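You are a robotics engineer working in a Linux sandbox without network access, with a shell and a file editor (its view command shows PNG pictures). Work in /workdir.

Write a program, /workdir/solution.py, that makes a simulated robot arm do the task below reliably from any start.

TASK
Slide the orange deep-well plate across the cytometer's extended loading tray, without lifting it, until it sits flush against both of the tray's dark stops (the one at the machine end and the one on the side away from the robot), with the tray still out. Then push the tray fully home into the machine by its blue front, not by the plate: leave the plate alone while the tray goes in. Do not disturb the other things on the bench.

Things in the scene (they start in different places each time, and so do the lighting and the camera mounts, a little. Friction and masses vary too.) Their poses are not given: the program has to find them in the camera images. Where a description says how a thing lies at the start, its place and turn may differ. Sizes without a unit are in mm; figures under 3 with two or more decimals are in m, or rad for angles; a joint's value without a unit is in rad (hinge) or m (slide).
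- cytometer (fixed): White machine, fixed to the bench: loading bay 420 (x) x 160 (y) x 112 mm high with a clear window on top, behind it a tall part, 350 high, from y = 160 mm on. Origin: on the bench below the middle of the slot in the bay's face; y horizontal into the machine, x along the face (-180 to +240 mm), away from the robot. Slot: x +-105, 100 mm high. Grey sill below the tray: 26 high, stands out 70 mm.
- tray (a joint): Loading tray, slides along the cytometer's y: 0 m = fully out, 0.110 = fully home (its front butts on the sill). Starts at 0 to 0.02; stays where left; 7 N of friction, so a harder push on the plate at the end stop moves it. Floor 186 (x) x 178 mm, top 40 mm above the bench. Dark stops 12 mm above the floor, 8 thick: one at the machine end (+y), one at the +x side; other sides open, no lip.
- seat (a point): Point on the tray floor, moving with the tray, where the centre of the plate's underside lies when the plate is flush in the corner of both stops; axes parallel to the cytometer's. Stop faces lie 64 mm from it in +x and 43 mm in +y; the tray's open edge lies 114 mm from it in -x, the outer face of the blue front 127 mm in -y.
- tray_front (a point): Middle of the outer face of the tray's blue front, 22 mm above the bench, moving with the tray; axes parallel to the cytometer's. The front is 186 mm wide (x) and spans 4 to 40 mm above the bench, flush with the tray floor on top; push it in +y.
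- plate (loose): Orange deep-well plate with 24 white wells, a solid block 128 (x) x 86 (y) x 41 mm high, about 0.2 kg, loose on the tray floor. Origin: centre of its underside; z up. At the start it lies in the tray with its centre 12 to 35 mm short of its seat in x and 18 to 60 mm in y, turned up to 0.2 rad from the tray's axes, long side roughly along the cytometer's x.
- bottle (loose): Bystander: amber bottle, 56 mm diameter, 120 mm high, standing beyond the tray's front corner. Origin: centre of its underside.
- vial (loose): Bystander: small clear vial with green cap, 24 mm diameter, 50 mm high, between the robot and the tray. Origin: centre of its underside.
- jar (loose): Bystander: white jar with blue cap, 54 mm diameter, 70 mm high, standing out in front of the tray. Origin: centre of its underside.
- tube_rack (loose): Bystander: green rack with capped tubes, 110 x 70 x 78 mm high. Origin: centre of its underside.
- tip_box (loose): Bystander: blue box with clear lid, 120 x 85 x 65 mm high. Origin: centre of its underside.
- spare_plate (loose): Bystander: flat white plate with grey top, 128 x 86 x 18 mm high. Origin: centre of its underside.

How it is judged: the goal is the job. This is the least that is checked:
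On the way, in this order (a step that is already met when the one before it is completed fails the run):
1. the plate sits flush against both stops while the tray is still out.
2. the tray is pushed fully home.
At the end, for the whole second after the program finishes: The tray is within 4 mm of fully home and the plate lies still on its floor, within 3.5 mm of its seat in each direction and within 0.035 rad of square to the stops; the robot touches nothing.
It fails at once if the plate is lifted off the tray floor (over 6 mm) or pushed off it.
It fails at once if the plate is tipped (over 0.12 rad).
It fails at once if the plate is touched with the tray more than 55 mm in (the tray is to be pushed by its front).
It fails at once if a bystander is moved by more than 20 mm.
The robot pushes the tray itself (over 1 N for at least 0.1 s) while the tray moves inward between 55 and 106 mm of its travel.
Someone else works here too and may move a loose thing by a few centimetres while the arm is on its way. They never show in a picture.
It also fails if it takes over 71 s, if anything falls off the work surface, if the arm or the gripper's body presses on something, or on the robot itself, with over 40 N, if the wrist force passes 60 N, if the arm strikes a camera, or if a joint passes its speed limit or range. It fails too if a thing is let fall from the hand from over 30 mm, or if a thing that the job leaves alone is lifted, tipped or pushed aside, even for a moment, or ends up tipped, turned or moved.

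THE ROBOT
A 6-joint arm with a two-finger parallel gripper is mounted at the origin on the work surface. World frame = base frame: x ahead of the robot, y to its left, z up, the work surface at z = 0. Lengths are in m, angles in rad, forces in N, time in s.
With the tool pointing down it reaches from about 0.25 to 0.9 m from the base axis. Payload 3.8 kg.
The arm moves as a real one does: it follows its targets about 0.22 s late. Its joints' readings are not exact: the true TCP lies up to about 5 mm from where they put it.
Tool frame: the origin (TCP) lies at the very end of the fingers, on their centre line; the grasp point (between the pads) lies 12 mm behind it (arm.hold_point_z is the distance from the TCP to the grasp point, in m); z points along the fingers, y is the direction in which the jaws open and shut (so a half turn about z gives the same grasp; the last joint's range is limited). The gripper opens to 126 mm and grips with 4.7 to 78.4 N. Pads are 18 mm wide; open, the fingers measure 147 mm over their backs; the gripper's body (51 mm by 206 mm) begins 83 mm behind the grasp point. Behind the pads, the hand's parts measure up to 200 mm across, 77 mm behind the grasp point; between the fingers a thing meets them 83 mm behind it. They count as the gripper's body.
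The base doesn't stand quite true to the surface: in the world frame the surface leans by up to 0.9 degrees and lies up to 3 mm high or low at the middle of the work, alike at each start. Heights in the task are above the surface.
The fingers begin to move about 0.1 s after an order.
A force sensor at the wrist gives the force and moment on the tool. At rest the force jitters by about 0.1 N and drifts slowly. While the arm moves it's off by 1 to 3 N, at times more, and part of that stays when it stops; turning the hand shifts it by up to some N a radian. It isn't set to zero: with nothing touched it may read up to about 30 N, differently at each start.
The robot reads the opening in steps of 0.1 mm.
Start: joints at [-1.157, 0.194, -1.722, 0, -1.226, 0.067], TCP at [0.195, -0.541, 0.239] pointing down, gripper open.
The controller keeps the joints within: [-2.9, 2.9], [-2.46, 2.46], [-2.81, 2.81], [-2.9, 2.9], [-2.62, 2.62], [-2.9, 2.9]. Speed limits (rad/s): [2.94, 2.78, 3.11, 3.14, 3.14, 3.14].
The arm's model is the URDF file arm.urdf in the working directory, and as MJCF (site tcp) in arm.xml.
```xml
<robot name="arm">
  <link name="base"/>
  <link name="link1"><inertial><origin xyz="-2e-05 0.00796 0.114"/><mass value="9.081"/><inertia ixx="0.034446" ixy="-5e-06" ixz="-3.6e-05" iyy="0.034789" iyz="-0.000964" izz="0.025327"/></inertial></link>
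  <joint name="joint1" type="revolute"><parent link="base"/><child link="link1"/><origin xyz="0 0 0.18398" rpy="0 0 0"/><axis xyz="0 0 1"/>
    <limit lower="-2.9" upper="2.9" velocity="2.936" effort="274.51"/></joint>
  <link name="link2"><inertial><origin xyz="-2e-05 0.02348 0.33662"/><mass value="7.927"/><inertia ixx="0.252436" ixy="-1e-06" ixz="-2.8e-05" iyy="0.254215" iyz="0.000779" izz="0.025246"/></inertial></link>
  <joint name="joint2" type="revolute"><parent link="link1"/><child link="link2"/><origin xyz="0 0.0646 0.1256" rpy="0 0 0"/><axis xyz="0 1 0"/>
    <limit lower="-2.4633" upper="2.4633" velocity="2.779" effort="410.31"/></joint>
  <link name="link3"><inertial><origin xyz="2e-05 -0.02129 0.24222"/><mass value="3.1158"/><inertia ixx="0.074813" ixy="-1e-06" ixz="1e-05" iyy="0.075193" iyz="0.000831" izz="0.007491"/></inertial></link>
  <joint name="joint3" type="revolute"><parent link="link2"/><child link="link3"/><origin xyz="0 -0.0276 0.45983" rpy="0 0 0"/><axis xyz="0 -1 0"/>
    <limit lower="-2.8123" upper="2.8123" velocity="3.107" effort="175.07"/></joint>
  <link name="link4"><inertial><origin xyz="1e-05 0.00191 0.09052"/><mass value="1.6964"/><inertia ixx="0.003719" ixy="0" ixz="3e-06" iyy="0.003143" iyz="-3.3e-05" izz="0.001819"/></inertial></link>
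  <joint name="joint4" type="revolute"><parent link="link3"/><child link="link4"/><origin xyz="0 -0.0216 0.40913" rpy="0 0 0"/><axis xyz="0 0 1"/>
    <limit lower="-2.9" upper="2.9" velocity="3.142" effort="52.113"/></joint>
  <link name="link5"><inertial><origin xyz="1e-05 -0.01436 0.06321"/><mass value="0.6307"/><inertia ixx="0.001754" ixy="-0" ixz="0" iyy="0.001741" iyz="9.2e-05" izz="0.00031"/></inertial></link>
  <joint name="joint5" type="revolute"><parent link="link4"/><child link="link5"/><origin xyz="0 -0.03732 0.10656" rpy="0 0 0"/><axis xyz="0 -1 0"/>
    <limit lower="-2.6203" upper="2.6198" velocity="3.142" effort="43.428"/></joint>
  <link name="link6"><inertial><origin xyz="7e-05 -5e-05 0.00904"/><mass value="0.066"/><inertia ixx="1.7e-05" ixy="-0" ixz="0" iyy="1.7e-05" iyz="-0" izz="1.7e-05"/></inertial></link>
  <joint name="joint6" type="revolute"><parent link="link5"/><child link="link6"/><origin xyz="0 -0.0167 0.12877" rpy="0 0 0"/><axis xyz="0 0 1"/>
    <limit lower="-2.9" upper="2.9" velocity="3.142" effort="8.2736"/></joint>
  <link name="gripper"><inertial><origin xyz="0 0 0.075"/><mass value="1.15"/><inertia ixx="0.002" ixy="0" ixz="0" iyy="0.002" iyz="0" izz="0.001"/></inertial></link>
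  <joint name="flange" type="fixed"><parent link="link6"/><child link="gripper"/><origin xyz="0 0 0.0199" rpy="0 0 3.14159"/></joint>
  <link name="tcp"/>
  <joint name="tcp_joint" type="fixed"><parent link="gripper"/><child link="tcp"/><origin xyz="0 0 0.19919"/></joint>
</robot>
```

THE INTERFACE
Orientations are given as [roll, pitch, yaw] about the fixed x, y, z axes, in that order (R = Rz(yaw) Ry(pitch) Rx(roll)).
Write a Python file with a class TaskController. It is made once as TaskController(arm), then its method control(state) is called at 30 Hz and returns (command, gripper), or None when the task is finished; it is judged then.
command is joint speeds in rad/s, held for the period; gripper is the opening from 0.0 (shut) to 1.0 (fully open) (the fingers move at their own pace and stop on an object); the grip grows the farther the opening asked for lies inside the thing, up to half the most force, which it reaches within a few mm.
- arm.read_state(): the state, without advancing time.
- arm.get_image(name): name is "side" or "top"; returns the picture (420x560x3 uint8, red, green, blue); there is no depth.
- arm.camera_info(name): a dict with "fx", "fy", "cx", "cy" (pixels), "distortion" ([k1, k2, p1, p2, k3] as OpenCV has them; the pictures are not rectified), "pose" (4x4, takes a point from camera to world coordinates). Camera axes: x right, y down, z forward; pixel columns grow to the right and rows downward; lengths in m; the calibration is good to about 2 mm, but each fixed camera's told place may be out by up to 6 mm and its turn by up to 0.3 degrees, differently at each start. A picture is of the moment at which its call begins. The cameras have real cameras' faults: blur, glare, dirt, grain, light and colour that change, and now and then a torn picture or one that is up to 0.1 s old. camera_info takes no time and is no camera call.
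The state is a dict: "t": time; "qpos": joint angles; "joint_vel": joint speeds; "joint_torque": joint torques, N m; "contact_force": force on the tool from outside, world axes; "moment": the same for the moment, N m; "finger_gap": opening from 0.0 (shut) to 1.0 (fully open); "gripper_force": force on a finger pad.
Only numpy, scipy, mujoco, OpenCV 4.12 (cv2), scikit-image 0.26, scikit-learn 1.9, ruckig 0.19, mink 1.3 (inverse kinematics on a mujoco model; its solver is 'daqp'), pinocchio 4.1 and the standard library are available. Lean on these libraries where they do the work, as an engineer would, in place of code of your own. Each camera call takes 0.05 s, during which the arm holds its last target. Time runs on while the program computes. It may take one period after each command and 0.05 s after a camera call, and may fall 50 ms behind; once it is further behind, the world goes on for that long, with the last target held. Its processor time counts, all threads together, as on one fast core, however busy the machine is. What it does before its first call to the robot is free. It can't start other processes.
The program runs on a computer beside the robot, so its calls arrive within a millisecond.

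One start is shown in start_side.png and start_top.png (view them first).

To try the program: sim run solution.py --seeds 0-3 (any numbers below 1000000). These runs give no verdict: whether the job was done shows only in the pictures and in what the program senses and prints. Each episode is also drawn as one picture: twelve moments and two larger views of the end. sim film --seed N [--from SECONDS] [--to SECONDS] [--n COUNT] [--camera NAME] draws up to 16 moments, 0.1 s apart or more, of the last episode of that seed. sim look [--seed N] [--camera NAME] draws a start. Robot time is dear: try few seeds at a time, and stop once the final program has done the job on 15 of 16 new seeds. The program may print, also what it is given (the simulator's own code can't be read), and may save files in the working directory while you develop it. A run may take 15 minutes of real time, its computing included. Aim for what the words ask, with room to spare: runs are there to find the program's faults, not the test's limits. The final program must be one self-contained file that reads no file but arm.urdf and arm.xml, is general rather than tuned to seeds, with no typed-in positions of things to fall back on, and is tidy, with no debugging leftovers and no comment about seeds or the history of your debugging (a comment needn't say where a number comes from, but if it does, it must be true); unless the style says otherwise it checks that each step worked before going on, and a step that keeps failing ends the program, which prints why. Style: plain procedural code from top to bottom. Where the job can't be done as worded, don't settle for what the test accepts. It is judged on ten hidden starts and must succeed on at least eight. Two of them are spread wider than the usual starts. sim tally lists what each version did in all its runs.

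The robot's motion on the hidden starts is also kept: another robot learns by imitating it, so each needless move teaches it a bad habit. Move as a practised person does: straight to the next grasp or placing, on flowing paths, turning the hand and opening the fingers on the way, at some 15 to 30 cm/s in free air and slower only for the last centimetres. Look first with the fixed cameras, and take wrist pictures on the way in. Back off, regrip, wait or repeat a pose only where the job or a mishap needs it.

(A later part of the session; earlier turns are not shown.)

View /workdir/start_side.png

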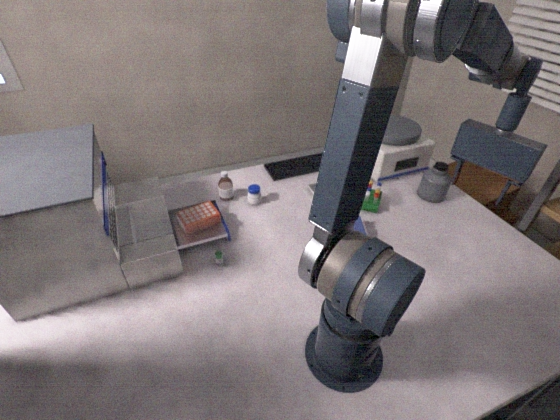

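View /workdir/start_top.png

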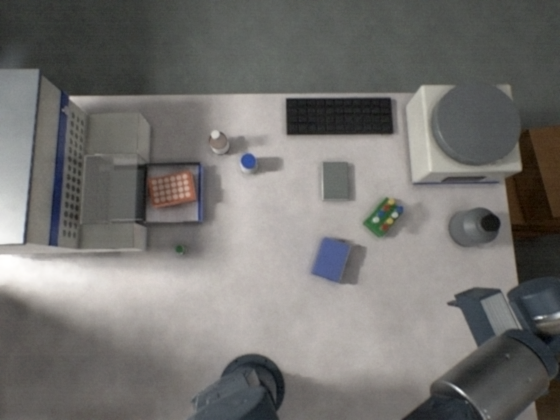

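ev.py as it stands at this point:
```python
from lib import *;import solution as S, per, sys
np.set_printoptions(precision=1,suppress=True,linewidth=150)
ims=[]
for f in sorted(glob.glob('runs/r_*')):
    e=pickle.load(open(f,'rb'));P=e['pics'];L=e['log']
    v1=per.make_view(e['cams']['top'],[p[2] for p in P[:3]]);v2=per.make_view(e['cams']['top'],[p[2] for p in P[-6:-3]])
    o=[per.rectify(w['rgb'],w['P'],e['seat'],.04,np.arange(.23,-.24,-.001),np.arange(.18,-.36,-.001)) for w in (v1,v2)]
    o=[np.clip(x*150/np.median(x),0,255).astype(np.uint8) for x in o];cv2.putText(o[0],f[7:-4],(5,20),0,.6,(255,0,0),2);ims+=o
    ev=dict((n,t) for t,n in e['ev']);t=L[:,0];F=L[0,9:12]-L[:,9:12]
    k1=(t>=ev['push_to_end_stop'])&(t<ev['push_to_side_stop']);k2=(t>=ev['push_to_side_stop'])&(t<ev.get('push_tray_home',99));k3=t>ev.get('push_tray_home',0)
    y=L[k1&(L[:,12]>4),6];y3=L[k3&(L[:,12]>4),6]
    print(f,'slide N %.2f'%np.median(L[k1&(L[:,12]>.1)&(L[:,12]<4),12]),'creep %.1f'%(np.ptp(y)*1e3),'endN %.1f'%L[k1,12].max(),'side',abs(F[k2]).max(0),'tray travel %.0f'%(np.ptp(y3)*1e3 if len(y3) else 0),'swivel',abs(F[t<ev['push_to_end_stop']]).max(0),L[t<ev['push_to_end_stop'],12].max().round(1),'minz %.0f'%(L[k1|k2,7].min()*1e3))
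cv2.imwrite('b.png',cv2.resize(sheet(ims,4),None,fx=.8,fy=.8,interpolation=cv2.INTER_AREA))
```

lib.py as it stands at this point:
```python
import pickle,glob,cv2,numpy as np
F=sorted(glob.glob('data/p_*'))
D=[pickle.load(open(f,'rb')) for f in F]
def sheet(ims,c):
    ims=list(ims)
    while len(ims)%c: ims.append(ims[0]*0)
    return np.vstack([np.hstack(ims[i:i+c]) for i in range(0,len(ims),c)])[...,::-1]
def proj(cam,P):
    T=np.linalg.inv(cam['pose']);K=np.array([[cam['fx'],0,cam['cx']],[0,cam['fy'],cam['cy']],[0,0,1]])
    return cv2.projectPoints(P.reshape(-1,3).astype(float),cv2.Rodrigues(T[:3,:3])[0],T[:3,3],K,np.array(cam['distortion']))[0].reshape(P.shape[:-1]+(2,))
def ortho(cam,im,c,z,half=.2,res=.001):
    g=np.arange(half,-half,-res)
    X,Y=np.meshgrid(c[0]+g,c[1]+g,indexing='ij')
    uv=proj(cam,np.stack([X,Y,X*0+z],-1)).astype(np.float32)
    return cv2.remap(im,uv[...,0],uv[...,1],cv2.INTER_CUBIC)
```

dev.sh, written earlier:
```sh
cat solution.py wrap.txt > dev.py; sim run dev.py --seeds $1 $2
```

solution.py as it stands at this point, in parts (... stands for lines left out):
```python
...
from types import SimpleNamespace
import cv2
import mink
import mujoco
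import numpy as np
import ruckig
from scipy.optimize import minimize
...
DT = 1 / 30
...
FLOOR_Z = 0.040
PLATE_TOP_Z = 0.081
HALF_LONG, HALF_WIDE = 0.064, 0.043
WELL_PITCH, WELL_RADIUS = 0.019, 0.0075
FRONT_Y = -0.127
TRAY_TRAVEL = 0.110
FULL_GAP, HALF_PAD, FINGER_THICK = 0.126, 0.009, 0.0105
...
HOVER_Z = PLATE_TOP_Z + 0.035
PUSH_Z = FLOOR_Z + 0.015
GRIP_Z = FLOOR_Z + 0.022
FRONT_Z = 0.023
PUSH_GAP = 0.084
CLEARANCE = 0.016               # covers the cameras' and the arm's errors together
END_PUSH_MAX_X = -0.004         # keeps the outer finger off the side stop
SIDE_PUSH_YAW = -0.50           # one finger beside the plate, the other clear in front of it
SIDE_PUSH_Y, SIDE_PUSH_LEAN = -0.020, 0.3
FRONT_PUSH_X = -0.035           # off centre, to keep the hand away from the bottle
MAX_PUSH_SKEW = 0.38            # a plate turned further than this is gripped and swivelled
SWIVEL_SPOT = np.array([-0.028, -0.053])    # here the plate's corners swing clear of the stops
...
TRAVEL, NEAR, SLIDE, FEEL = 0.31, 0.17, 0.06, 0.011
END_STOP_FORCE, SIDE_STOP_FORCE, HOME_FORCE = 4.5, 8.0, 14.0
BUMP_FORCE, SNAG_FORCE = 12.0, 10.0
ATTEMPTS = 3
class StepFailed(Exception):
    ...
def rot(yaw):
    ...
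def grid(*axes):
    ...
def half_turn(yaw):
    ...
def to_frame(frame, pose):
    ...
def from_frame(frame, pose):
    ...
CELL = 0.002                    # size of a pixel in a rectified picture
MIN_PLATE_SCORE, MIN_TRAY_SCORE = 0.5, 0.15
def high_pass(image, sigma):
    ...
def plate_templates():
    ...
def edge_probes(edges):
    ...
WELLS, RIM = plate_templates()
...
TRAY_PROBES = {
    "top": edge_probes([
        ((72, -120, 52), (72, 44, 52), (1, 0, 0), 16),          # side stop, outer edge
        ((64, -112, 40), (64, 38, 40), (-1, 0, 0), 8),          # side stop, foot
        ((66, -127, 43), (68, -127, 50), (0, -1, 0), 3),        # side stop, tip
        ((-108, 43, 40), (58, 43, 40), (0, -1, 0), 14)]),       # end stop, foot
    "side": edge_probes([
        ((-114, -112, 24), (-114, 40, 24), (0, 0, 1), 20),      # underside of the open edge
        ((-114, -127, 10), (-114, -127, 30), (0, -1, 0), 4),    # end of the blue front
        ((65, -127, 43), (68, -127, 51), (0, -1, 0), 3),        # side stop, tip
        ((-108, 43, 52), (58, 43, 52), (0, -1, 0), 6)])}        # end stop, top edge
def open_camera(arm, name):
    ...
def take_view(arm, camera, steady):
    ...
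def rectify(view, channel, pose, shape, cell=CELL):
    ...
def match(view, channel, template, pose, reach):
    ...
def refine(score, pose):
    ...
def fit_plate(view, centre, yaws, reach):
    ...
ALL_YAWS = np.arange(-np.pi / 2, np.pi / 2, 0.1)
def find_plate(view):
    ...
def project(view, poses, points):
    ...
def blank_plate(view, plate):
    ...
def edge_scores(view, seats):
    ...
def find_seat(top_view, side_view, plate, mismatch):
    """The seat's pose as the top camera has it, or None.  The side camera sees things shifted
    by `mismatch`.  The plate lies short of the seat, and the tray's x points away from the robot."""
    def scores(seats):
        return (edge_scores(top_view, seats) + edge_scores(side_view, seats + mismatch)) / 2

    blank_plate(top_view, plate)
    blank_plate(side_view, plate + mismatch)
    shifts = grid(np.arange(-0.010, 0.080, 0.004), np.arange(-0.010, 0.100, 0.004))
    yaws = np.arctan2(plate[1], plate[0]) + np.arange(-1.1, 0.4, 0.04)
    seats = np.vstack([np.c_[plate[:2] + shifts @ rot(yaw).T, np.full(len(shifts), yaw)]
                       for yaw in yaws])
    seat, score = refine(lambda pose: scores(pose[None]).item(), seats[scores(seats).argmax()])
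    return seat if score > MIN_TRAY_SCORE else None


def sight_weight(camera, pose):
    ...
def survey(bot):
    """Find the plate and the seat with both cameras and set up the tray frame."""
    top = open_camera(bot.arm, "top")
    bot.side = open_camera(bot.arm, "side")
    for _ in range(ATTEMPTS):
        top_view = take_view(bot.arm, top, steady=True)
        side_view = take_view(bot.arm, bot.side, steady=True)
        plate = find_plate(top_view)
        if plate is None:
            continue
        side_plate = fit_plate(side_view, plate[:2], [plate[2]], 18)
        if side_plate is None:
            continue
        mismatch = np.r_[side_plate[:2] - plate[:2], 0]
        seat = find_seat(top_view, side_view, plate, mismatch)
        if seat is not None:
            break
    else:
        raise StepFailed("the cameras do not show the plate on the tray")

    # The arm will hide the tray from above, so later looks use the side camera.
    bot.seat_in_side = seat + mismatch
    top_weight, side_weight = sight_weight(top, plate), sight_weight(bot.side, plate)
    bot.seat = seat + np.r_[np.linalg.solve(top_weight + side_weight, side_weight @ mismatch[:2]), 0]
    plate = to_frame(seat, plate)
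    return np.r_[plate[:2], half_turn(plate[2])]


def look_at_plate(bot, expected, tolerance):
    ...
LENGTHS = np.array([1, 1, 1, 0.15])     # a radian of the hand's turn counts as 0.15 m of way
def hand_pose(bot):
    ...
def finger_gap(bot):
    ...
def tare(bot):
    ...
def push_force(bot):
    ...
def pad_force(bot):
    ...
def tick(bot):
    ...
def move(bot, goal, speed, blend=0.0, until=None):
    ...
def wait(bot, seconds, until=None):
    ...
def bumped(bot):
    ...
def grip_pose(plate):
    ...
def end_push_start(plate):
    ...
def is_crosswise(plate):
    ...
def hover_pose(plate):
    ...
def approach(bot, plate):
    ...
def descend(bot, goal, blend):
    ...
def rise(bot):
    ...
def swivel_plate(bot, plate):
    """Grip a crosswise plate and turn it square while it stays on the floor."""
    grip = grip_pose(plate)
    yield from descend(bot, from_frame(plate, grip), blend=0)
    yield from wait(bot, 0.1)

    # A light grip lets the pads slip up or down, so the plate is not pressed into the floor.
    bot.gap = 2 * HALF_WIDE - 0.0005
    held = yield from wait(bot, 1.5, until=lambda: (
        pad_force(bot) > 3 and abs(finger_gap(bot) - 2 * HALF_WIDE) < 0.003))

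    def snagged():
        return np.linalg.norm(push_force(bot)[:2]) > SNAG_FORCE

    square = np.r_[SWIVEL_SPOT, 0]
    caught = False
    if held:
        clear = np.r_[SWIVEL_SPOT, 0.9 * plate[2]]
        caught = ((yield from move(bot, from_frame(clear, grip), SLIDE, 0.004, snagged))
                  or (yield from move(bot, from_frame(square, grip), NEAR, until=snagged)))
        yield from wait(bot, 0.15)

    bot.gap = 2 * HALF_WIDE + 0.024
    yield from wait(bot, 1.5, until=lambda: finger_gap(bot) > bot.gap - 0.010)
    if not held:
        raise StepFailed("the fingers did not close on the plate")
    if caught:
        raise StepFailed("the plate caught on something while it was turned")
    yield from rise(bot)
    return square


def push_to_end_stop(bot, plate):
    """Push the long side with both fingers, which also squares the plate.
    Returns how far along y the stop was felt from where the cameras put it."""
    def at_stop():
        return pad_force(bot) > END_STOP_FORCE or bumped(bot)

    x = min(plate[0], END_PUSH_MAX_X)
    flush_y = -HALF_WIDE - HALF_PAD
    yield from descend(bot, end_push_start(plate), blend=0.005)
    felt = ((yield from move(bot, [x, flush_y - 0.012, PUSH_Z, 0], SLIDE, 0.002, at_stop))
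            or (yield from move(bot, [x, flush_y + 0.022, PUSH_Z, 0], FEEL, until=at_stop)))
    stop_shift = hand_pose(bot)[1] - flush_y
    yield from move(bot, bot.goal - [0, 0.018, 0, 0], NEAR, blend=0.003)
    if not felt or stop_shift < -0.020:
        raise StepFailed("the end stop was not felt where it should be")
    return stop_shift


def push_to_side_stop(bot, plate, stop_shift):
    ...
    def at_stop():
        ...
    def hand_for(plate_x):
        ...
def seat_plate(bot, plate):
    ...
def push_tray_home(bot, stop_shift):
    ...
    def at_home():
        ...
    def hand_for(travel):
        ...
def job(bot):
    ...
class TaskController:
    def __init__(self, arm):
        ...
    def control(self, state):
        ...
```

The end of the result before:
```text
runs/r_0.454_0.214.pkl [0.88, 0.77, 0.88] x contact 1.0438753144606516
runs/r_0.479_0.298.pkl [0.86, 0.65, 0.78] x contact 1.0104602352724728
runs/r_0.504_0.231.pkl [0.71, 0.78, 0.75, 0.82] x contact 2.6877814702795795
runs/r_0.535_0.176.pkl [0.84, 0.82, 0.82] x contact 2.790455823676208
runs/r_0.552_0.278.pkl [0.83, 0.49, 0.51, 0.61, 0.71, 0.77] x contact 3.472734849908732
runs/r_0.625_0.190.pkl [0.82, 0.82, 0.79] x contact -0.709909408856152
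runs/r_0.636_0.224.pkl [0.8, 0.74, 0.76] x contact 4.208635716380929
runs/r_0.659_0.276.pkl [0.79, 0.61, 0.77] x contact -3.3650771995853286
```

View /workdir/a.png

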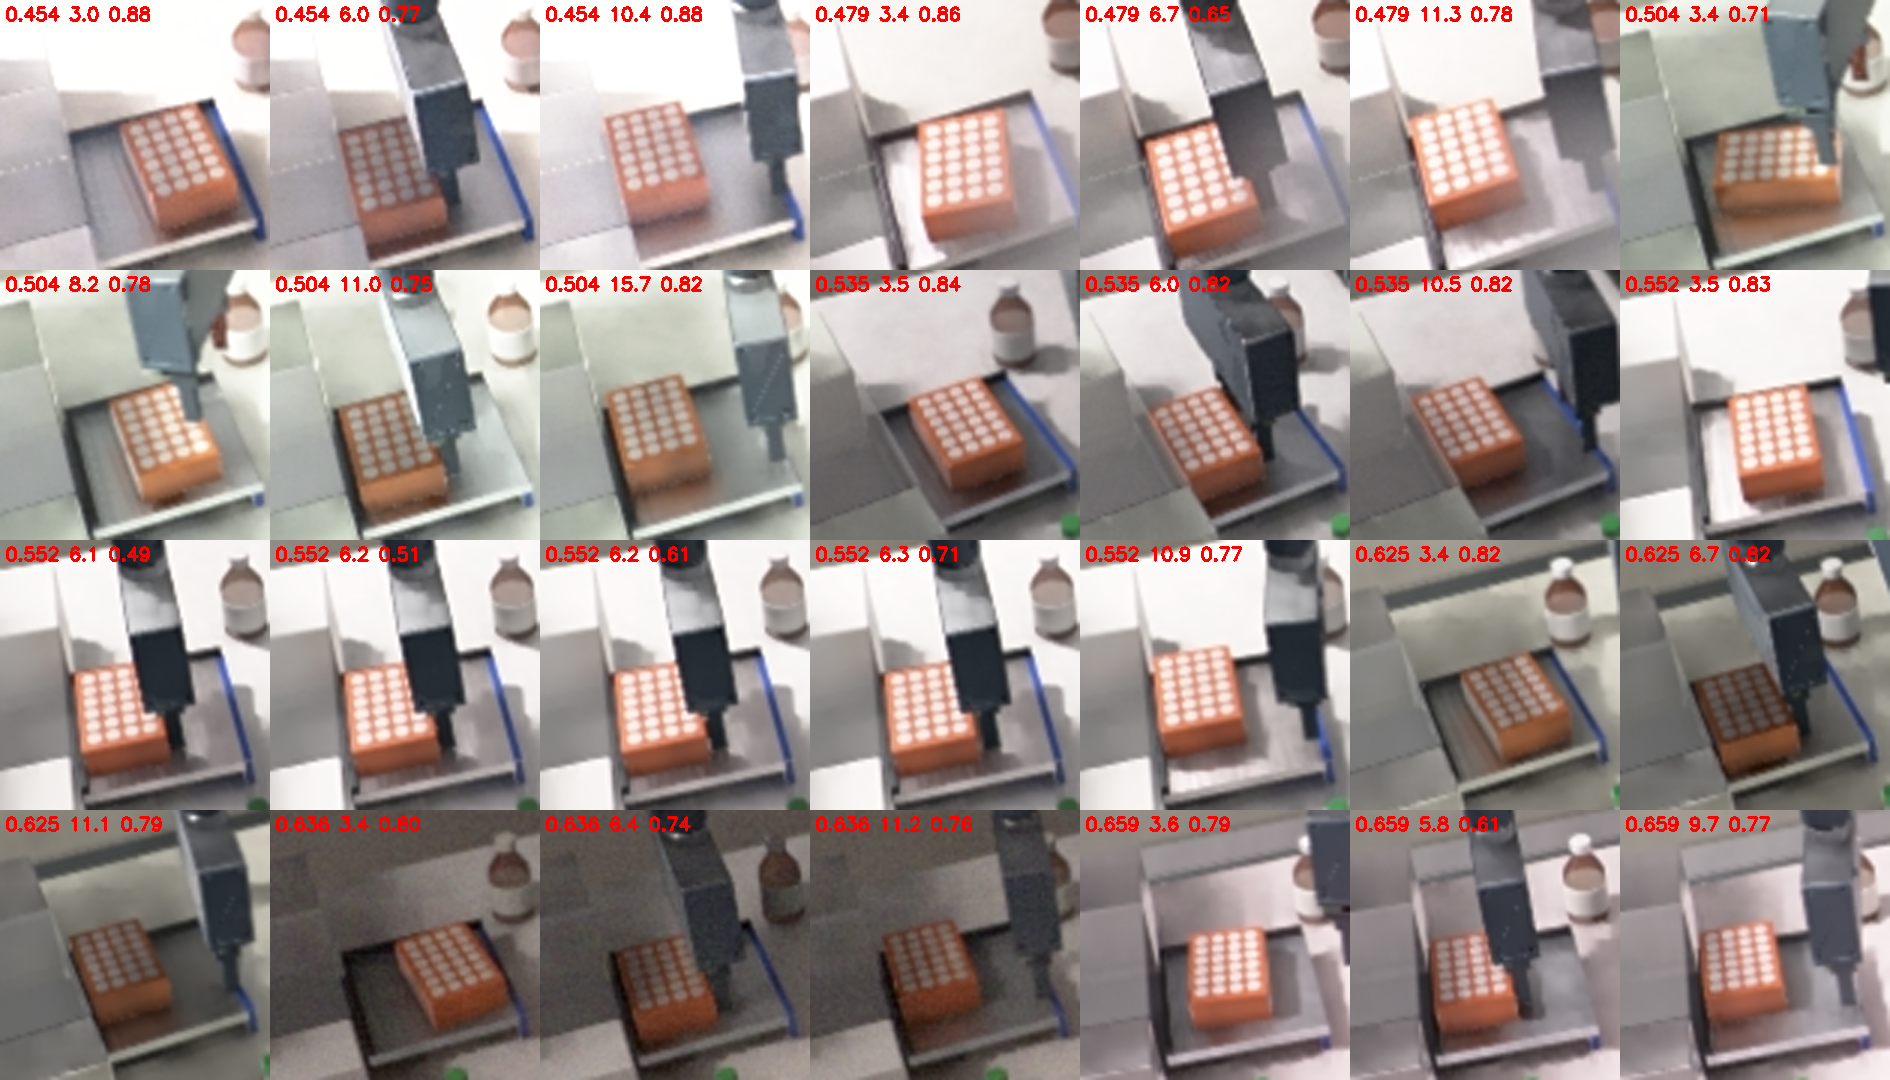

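```bash
cd /workdir; python - <<'E'
s=open('solution.py').read()
s=s.replace("2 * HALF_WIDE - 0.0005","2 * HALF_WIDE - 0.00015")
s=s.replace('''        raise StepFailed("the end stop was not felt where it should be")
''','''        raise StepFailed("the end stop was not felt where it should be")
    yield from move(bot, bot.goal - [0.034, 0, 0, 0], NEAR, blend=0.012)
''')
s=s.replace('''which also squares the plate.
    Returns how''','''which also squares the plate, then set off for
    its corner.  Returns how''')
s=s.replace("0.5, 0.15\n","0.4, 0.15\n")
open('solution.py','w').write(s)
E
(cat solution.py; cat <<'E'
import pickle,time
_r=refine;sc=[]
def refine(f,p):
    o=_r(f,p);sc.append(round(float(o[1]),2));return o
def job(bot):
    p=survey(bot);print('R',np.round(bot.seat*1e3),np.round(p*1e3),sc,np.round((bot.seat_in_side-bot.seat)[:2]*1e3))
    return;yield
E
) > probe2.py; sim run probe2.py --seeds 100-147 | grep -E "^seed.*(ran|fail|err)|R \[|Error|Failed" | paste - - | sed 's/: ran ([^)]*)//'
```

```text
seed 100	    R [ 614.  205. -100.] [-24. -43.  62.] [0.86, 0.83, 0.28] [-1.  4.]
seed 101	    R [673. 217.  18.] [ -25.  -42. 1403.] [0.93, 0.78, 0.38] [ 8. -3.]
seed 102	    R [470. 292. -47.] [-26. -35. 204.] [0.91, 0.82, 0.48] [-0. -6.]
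seed 103	    R [686. 178.  99.] [-31. -43. -60.] [0.94, 0.81, 0.45] [ 2. -2.]
seed 104	    R [504. 162. -89.] [-19. -32.  60.] [0.93, 0.56, 0.46] [ 0. -0.]
seed 105	    R [531. 239.   1.] [-31. -29.  45.] [0.91, 0.85, 0.37] [-6. -7.]
seed 106	    R [632. 272.  -6.] [-33. -52. -75.] [0.16, 0.84, 0.77, 0.38] [5. 1.]
seed 107	    R [520. 170.  64.] [ -35.  -42. -142.] [0.92, 0.86, 0.41] [-1.  6.]
seed 108	    R [577. 169. -39.] [-34. -35. -21.] [0.94, 0.82, 0.51] [7. 1.]
seed 109	    R [533. 170. -42.] [-31. -50.  21.] [0.93, 0.86, 0.41] [-0.  6.]
seed 110	    R [528. 253.   2.] [ -22.  -44. -387.] [0.91, 0.8, 0.47] [22. -4.]
seed 111	    R [556. 302.  43.] [ -32.  -38. -107.] [0.95, 0.87, 0.51] [11.  2.]
seed 112	    R [ 616.  218. -116.] [-29. -55. 263.] [0.95, 0.86, 0.52] [ 7. -8.]
seed 113	    R [513. 145.  33.] [   -2.   -51. -1469.] [0.94, 0.88, 0.4] [-1. -1.]
seed 114	    R [485. 110.  49.] [-40. -33. -36.] [0.95, 0.89, 0.46] [6. 2.]
seed 115	    R [579. 301.  82.] [ -33.  -26. -116.] [0.89, 0.85, 0.41] [ 5. -4.]
seed 116	    R [503. 231. 114.] [-20. -44. -84.] [0.92, 0.82, 0.34] [ 9. -4.]
seed 117	    R [559. 291. -38.] [ -28.  -36. -126.] [0.93, 0.87, 0.53] [ 2. -4.]
seed 118	    R [583. 172. -70.] [-35. -36. -21.] [0.95, 0.85, 0.39] [10. -5.]
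seed 119	    R [638. 248. -81.] [-37. -44.  24.] [0.91, 0.84, 0.37] [ 3. -2.]
seed 120	    R [552. 148.  36.] [   -6.   -41. -1551.] [0.92, 0.82, 0.41] [-2.  5.]
seed 121	    R [535. 252.  27.] [ -17.  -43. -124.] [0.94, 0.86, 0.44] [9. 4.]
seed 122	    R [572. 119. -66.] [-23. -41. 155.] [0.93, 0.84, 0.35] [11. -5.]
seed 123	    R [546. 221. -78.] [    4.   -39. -1516.] [0.84, 0.81, 0.39] [ 4. -7.]
seed 124	    R [651. 219.  56.] [-14. -52. -20.] [0.89, 0.8, 0.41] [-14.   1.]
seed 125	    R [558. 151. -85.] [-36. -62. -37.] [0.91, 0.8, 0.4] [ 5. -1.]
seed 126	    R [573. 210. 117.] [-34. -23.  16.] [0.86, 0.85, 0.33] [ 6. -0.]
seed 127	    R [670. 221.  92.] [ -28.  -39. -216.] [0.88, 0.72, 0.34] [ 5. -4.]
seed 128	    R [516. 157. -20.] [-23. -22.   5.] [0.92, 0.89, 0.36] [-2.  1.]
seed 129	    R [585. 177.  98.] [-18. -37. 168.] [0.93, 0.88, 0.37] [ 3. -4.]
seed 130	    R [571. 140. -20.] [-25. -56.  87.] [0.95, 0.87, 0.41] [ 1. -5.]
seed 131	    R [554. 196. -83.] [-15. -37. -20.] [0.92, 0.85, 0.47] [ 3. -0.]
seed 132	    R [457. 318.  93.] [-22. -46. 191.] [0.89, 0.9, 0.4] [-2.  4.]
seed 133	    R [573. 231.  19.] [-31. -36.  31.] [0.95, 0.86, 0.39] [-6. -5.]
seed 134	    R [546. 137.  64.] [-36. -28. 121.] [0.93, 0.89, 0.39] [ 3. -1.]
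seed 135	    R [618. 140. 110.] [-31. -26. 160.] [0.92, 0.84, 0.39] [3. 2.]
seed 136	    R [639. 137. -37.] [ -30.  -66. -105.] [0.94, 0.8, 0.38] [-1. -3.]
seed 137	    R [509. 186.  29.] [-36. -52.  84.] [0.91, 0.86, 0.4] [ 8. -4.]
seed 138	    R [668. 272. 115.] [ -22.  -45. -176.] [0.94, 0.84, 0.41] [1. 0.]
seed 139	    R [ 504.  217. -101.] [-34. -43. 150.] [0.95, 0.91, 0.46] [-5.  2.]
seed 140	    R [523. 290. -70.] [-24. -72.  64.] [0.92, 0.88, 0.38] [ 3. -1.]
seed 141	    R [484. 308. -81.] [-37. -35.  76.] [0.95, 0.9, 0.54] [-1. -2.]
seed 142	    R [653. 276. 117.] [-24. -51. -15.] [0.93, 0.76, 0.48] [ 3. -1.]
seed 143	    R [558. 196.  45.] [ -37.  -50. -110.] [0.9, 0.68, 0.4] [-1. -2.]
seed 144	    R [ 558.  102. -101.] [-33. -26.   6.] [0.94, 0.82, 0.44] [13. -3.]
seed 145	    R [488. 232. -68.] [-19. -52. -95.] [0.91, 0.8, 0.4] [5. 0.]
seed 146	    R [483. 223. -38.] [ -33.  -57. -162.] [0.95, 0.92, 0.38] [-6. -4.]
seed 147	    R [605. 260.  18.] [-29. -54. -45.] [0.89, 0.79, 0.44] [7. 2.]
```

```bash
cd /workdir; sed -i 's/np.arange(-0.010, 0.080, 0.004), np.arange(-0.010, 0.100, 0.004)/np.arange(-0.026, 0.076, 0.004), np.arange(-0.006, 0.104, 0.004)/; s/\[plate\[2\]\], 18)/[plate[2]], 22)/; s/The plate lies short of the seat, and/The plate lies on the tray, and/' solution.py; rm runs/*; bash dev.sh 101,110,112,113,123,140,11,102 | grep -v drawn; python ev.py
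```

View /workdir/b.png

```text
seed 101: ran (25.41 s, 0.07 s of it while the program computed)
  peaks (forces smoothed over 0.04 s; joint_speed as a share of its limit): {'wrist_N': 23.43, 'joint_speed': 0.66}
  printed:
    look t=3.61+0.05 [ -25.2  -42.  1402.8] -> [ -25.   -41.3 1397.7]
    look t=8.59+0.05 [-28. -53.   0.] -> [-29.2 -47.6  33.2]
    stop shift -0.6
    look t=12.04+0.05 [-29.2   0.    0. ] -> [-26.5   0.7  -1.6]
    look t=15.96+0.05 [ 0.   0.7 -1.6] -> [0.2 1.5 4.3]
    The plate is seated and the tray is home.
    done at 21.1 seat [0.673 0.217 0.018]
seed 110: ran (25.06 s, 0.23 s of it while the program computed)
  peaks (forces smoothed over 0.04 s; joint_speed as a share of its limit): {'wrist_N': 27.23, 'joint_speed': 0.67}
  printed:
    look t=3.39+0.05 [ -21.7  -44.1 -386.7] -> [ -21.9  -44.  -391.9]
    look t=7.38+0.05 [-28. -53.   0.] -> [-31.6 -50.8 -11.8]
    stop shift 1.0
    look t=10.99+0.05 [-31.6   0.    0. ] -> [-28.8   0.7  -2.6]
    look t=15.64+0.05 [ 0.   0.7 -2.6] -> [2.  0.7 2.5]
    The plate is seated and the tray is home.
    done at 20.8 seat [0.528 0.253 0.002]
seed 112: ran (20.4 s, 0.08 s of it while the program computed)
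  peaks (forces smoothed over 0.04 s; joint_speed as a share of its limit): {'wrist_N': 24.64, 'joint_speed': 0.34}
  printed:
    look t=3.25+0.05 [-28.9 -54.6 263.3] -> [-28.8 -54.8 250.3]
    stop shift -2.3
    look t=6.90+0.05 [-28.8   0.    0. ] -> [-23.2   0.2  -4.4]
    look t=10.78+0.05 [ 0.   0.2 -4.4] -> [ 0.6  0.2 -2.1]
    The plate is seated and the tray is home.
    done at 16.1 seat [ 0.616  0.218 -0.116]
seed 113: ran (24.2 s, 0.1 s of it while the program computed)
  peaks (forces smoothed over 0.04 s; joint_speed as a share of its limit): {'wrist_N': 28.56, 'joint_speed': 0.68}
  printed:
    look t=2.90+0.05 [   -2.    -51.  -1468.9] -> [   -1.9   -51.1 -1471.9]
    look t=8.15+0.05 [-28. -53.   0.] -> [-21.4 -50.5 -28.6]
    stop shift -3.5
    look t=11.37+0.05 [-21.4   0.    0. ] -> [-20.4   0.   -9.3]
    look t=15.05+0.05 [ 0.   0.  -9.3] -> [ 0.3  0.1 -7.8]
    The plate is seated and the tray is home.
    done at 19.9 seat [0.513 0.145 0.033]
seed 123: ran (25.53 s, 0.23 s of it while the program computed)
  peaks (forces smoothed over 0.04 s; joint_speed as a share of its limit): {'wrist_N': 23.99, 'joint_speed': 0.67}
  printed:
    look t=3.25+0.05 [    4.2   -39.1 -1515.8] -> [    4.1   -39.1 -1528.4]
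    look t=8.67+0.05 [-28. -53.   0.] -> [-26.6 -52.9 -31. ]
    stop shift -1.8
    look t=12.08+0.05 [-26.6   0.    0. ] -> [-23.    0.2  -4.8]
    look t=15.97+0.05 [ 0.   0.2 -4.8] -> [0.7 0.5 0.6]
    The plate is seated and the tray is home.
    done at 21.1 seat [ 0.546  0.221 -0.078]
seed 140: ran (20.05 s, 0.1 s of it while the program computed)
  peaks (forces smoothed over 0.04 s; joint_speed as a share of its limit): {'wrist_N': 26.42, 'joint_speed': 0.34}
  printed:
    look t=3.33+0.05 [-23.9 -72.5  64.3] -> [-23.9 -72.6  54. ]
    stop shift -3.7
    look t=6.95+0.05 [-23.9   0.    0. ] -> [-20.2  -0.4  -2.8]
    look t=11.13+0.05 [ 0.  -0.4 -2.8] -> [-0.5 -0.2  2.3]
    The plate is seated and the tray is home.
    done at 15.8 seat [ 0.523  0.29  -0.07 ]
seed 11: ran (21.06 s, 0.21 s of it while the program computed)
  peaks (forces smoothed over 0.04 s; joint_speed as a share of its limit): {'wrist_N': 22.44, 'joint_speed': 0.34}
  printed:
    look t=3.31+0.05 [ -27.6  -52.1 -373.1] -> [ -27.5  -52.1 -376.6]
    stop shift -2.6
    look t=6.99+0.05 [-27.5   0.    0. ] -> [-31.9   0.3   0. ]
    look t=11.54+0.05 [0.  0.3 0. ] -> [0.7 0.8 3.6]
    The plate is seated and the tray is home.
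    done at 16.8 seat [ 0.64   0.182 -0.113]
seed 102: ran (19.12 s, 0.07 s of it while the program computed)
  peaks (forces smoothed over 0.04 s; joint_speed as a share of its limit): {'wrist_N': 27.65, 'joint_speed': 0.36}
  printed:
    look t=3.34+0.05 [-25.9 -35.2 203.9] -> [-26.  -35.3 194.1]
    stop shift -0.9
    look t=6.72+0.05 [-26.   0.   0.] -> [-20.    0.   -1.5]
    look t=10.34+0.05 [ 0.   0.  -1.5] -> [-0.9 -0.   1.3]
    The plate is seated and the tray is home.
    done at 14.9 seat [ 0.47   0.292 -0.047]
8 run
runs/r_0.470_0.292.pkl slide N 0.31 creep 1.0 endN 7.1 side [14.4  1.6 11.6] tray travel 96 swivel [0.8 1.3 1.3] 0.0 minz 54
runs/r_0.513_0.145.pkl slide N 0.56 creep 1.5 endN 7.2 side [13.5  7.  12.5] tray travel 100 swivel [ 4.7  1.6 16.5] 19.6 minz 54
runs/r_0.523_0.290.pkl slide N 0.63 creep 1.2 endN 7.2 side [13.7  2.3 12.1] tray travel 97 swivel [1.7 1.6 1.5] 0.0 minz 54
runs/r_0.528_0.253.pkl slide N 0.41 creep 1.2 endN 7.1 side [14.2  2.7 12.4] tray travel 104 swivel [ 3.6  2.3 14.3] 14.9 minz 54
runs/r_0.546_0.221.pkl slide N 0.51 creep 1.1 endN 7.1 side [13.6  2.7 11.7] tray travel 106 swivel [ 3.6  1.8 15.5] 19.4 minz 54
runs/r_0.616_0.218.pkl slide N 0.52 creep 1.1 endN 7.1 side [13.9  2.8 11.9] tray travel 107 swivel [1.7 1.4 2.1] 0.0 minz 53
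runs/r_0.640_0.182.pkl slide N 0.34 creep 1.0 endN 7.1 side [13.6  3.1 12.2] tray travel 106 swivel [2.2 1.5 1.5] 0.0 minz 53
runs/r_0.673_0.217.pkl slide N 0.42 creep 1.0 endN 7.2 side [13.9  6.7 11.7] tray travel 104 swivel [ 2.4  3.  18. ] 18.8 minz 53
```

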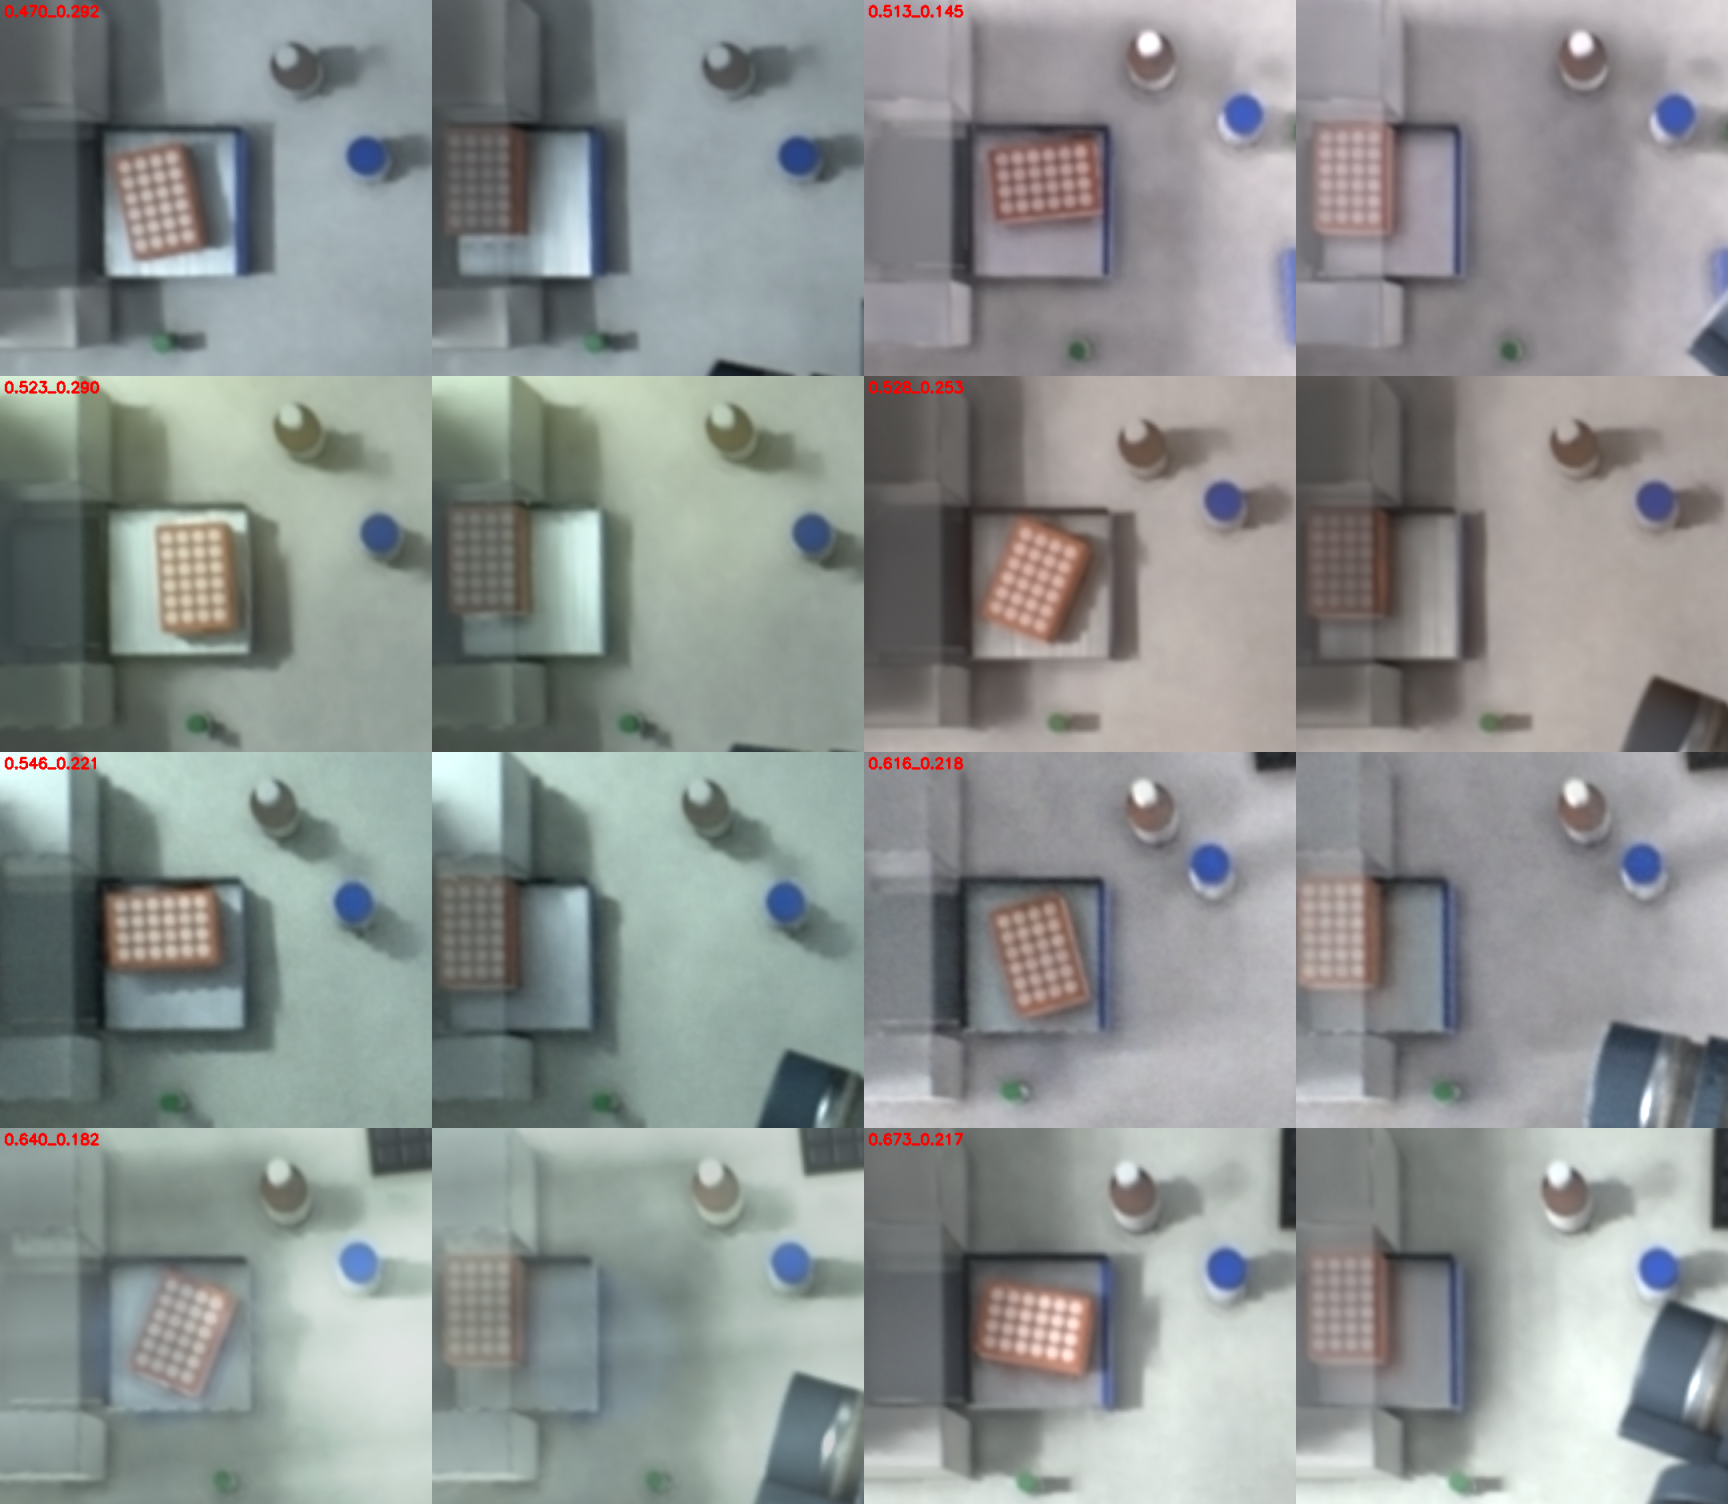

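```bash
cd /workdir; cat > ev2.py <<'E'
from lib import *;import solution as S, per
np.set_printoptions(precision=1,suppress=True,linewidth=150)
ims=[]
def view(e,n,pics):
    it=iter(pics)
    class A:
        def camera_info(s,n):return e['cams'][n]
        def get_image(s,n):return next(it)[2]
    a=A();return S.take_view(a,S.open_camera(a,n),len(pics)==3)
for f in sorted(glob.glob('runs/r_*')):
    e=pickle.load(open(f,'rb'));P=e['pics'];L=e['log'];sis=e['sis']
    a,b,c=view(e,'top',P[:3]),view(e,'top',P[-6:-3]),view(e,'side',P[-7:-6])
    p0=S.find_plate(a);ps=S.fit_plate(view(e,'side',P[3:6]),p0[:2],[p0[2]],22);seat=sis-np.r_[(ps-p0)[:2],0]
    p3=S.to_frame(sis,S.fit_plate(c,sis[:2],[sis[2]],12))
    p1=S.fit_plate(b,S.from_frame(seat,np.array([0,.1,0]))[:2],[seat[2]],12)
    R=lambda v,y0,y1:per.rectify(v.grey,v.projection,seat,.048,np.arange(.060,.080,.00025),np.arange(y0,y1,.00025))
    m=cv2.matchTemplate(R(b,-.06,.02),R(a,-.14,-.11),cv2.TM_CCOEFF_NORMED)[0];trav=.08+m.argmax()*.00025
    q=S.to_frame(seat,p1)-[0,trav,0] if p1 is not None else np.full(3,np.nan)
    k=(L[:,12]>3)&(L[:,0]<dict((n,t) for t,n in e['ev'])['push_to_end_stop']);F=L[0,11]-L[:,11]
    print(f,'tray %.1f (%.2f)'%(trav*1e3,m.max()),'seated',p3*1e3,'final',q*1e3, ('grip dz %.1f..%.1f Fz %.1f..%.1f'%((L[k,7].min()-L[k,7][0])*1e3,(L[k,7].max()-L[k,7][0])*1e3,F[k].min(),F[k].max()) if k.any() else ''))
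    d=cv2.GaussianBlur(S.high_pass(a.grey,8)-S.high_pass(b.grey,8),(0,0),1);ims.append(np.dstack([np.clip(128+d*250,0,255).astype(np.uint8)]*3)[80:330,100:520])
cv2.imwrite('a.png',sheet(ims,4))
E
python ev2.py
```

View /workdir/a.png

```text
runs/r_0.470_0.292.pkl tray 93.2 (0.93) seated [-0.9 -0.1  1.7] final [-1.2  3.5  6. ] 
runs/r_0.513_0.145.pkl tray 101.2 (0.98) seated [ 0.3  0.1 -8.1] final [ 0.8 -0.7 -6.7] grip dz -4.2..0.0 Fz -16.5..-2.5
runs/r_0.523_0.290.pkl tray 80.0 (0.55) seated [-0.5 -0.2  3.5] final [-2.5 18.3 11.2] 
runs/r_0.528_0.253.pkl tray 102.0 (0.76) seated [2.1 0.7 2. ] final [1.2 2.5 1.5] grip dz -4.8..0.0 Fz -14.3..0.3
runs/r_0.546_0.221.pkl tray 103.8 (0.80) seated [0.8 0.5 2.9] final [-0.6  2.8  9.2] grip dz -5.1..0.0 Fz -15.5..-0.2
runs/r_0.616_0.218.pkl tray 109.0 (0.98) seated [ 0.6  0.2 -2.2] final [-0.2  0.1  7.2] 
runs/r_0.640_0.182.pkl tray 108.8 (0.99) seated [0.7 0.8 3.7] final [-0.1 -1.   2.1] 
runs/r_0.673_0.217.pkl tray 108.0 (0.96) seated [0.1 1.4 2.8] final [-0.9 -3.3  8.8] grip dz -5.6..0.0 Fz -18.0..-0.2
```

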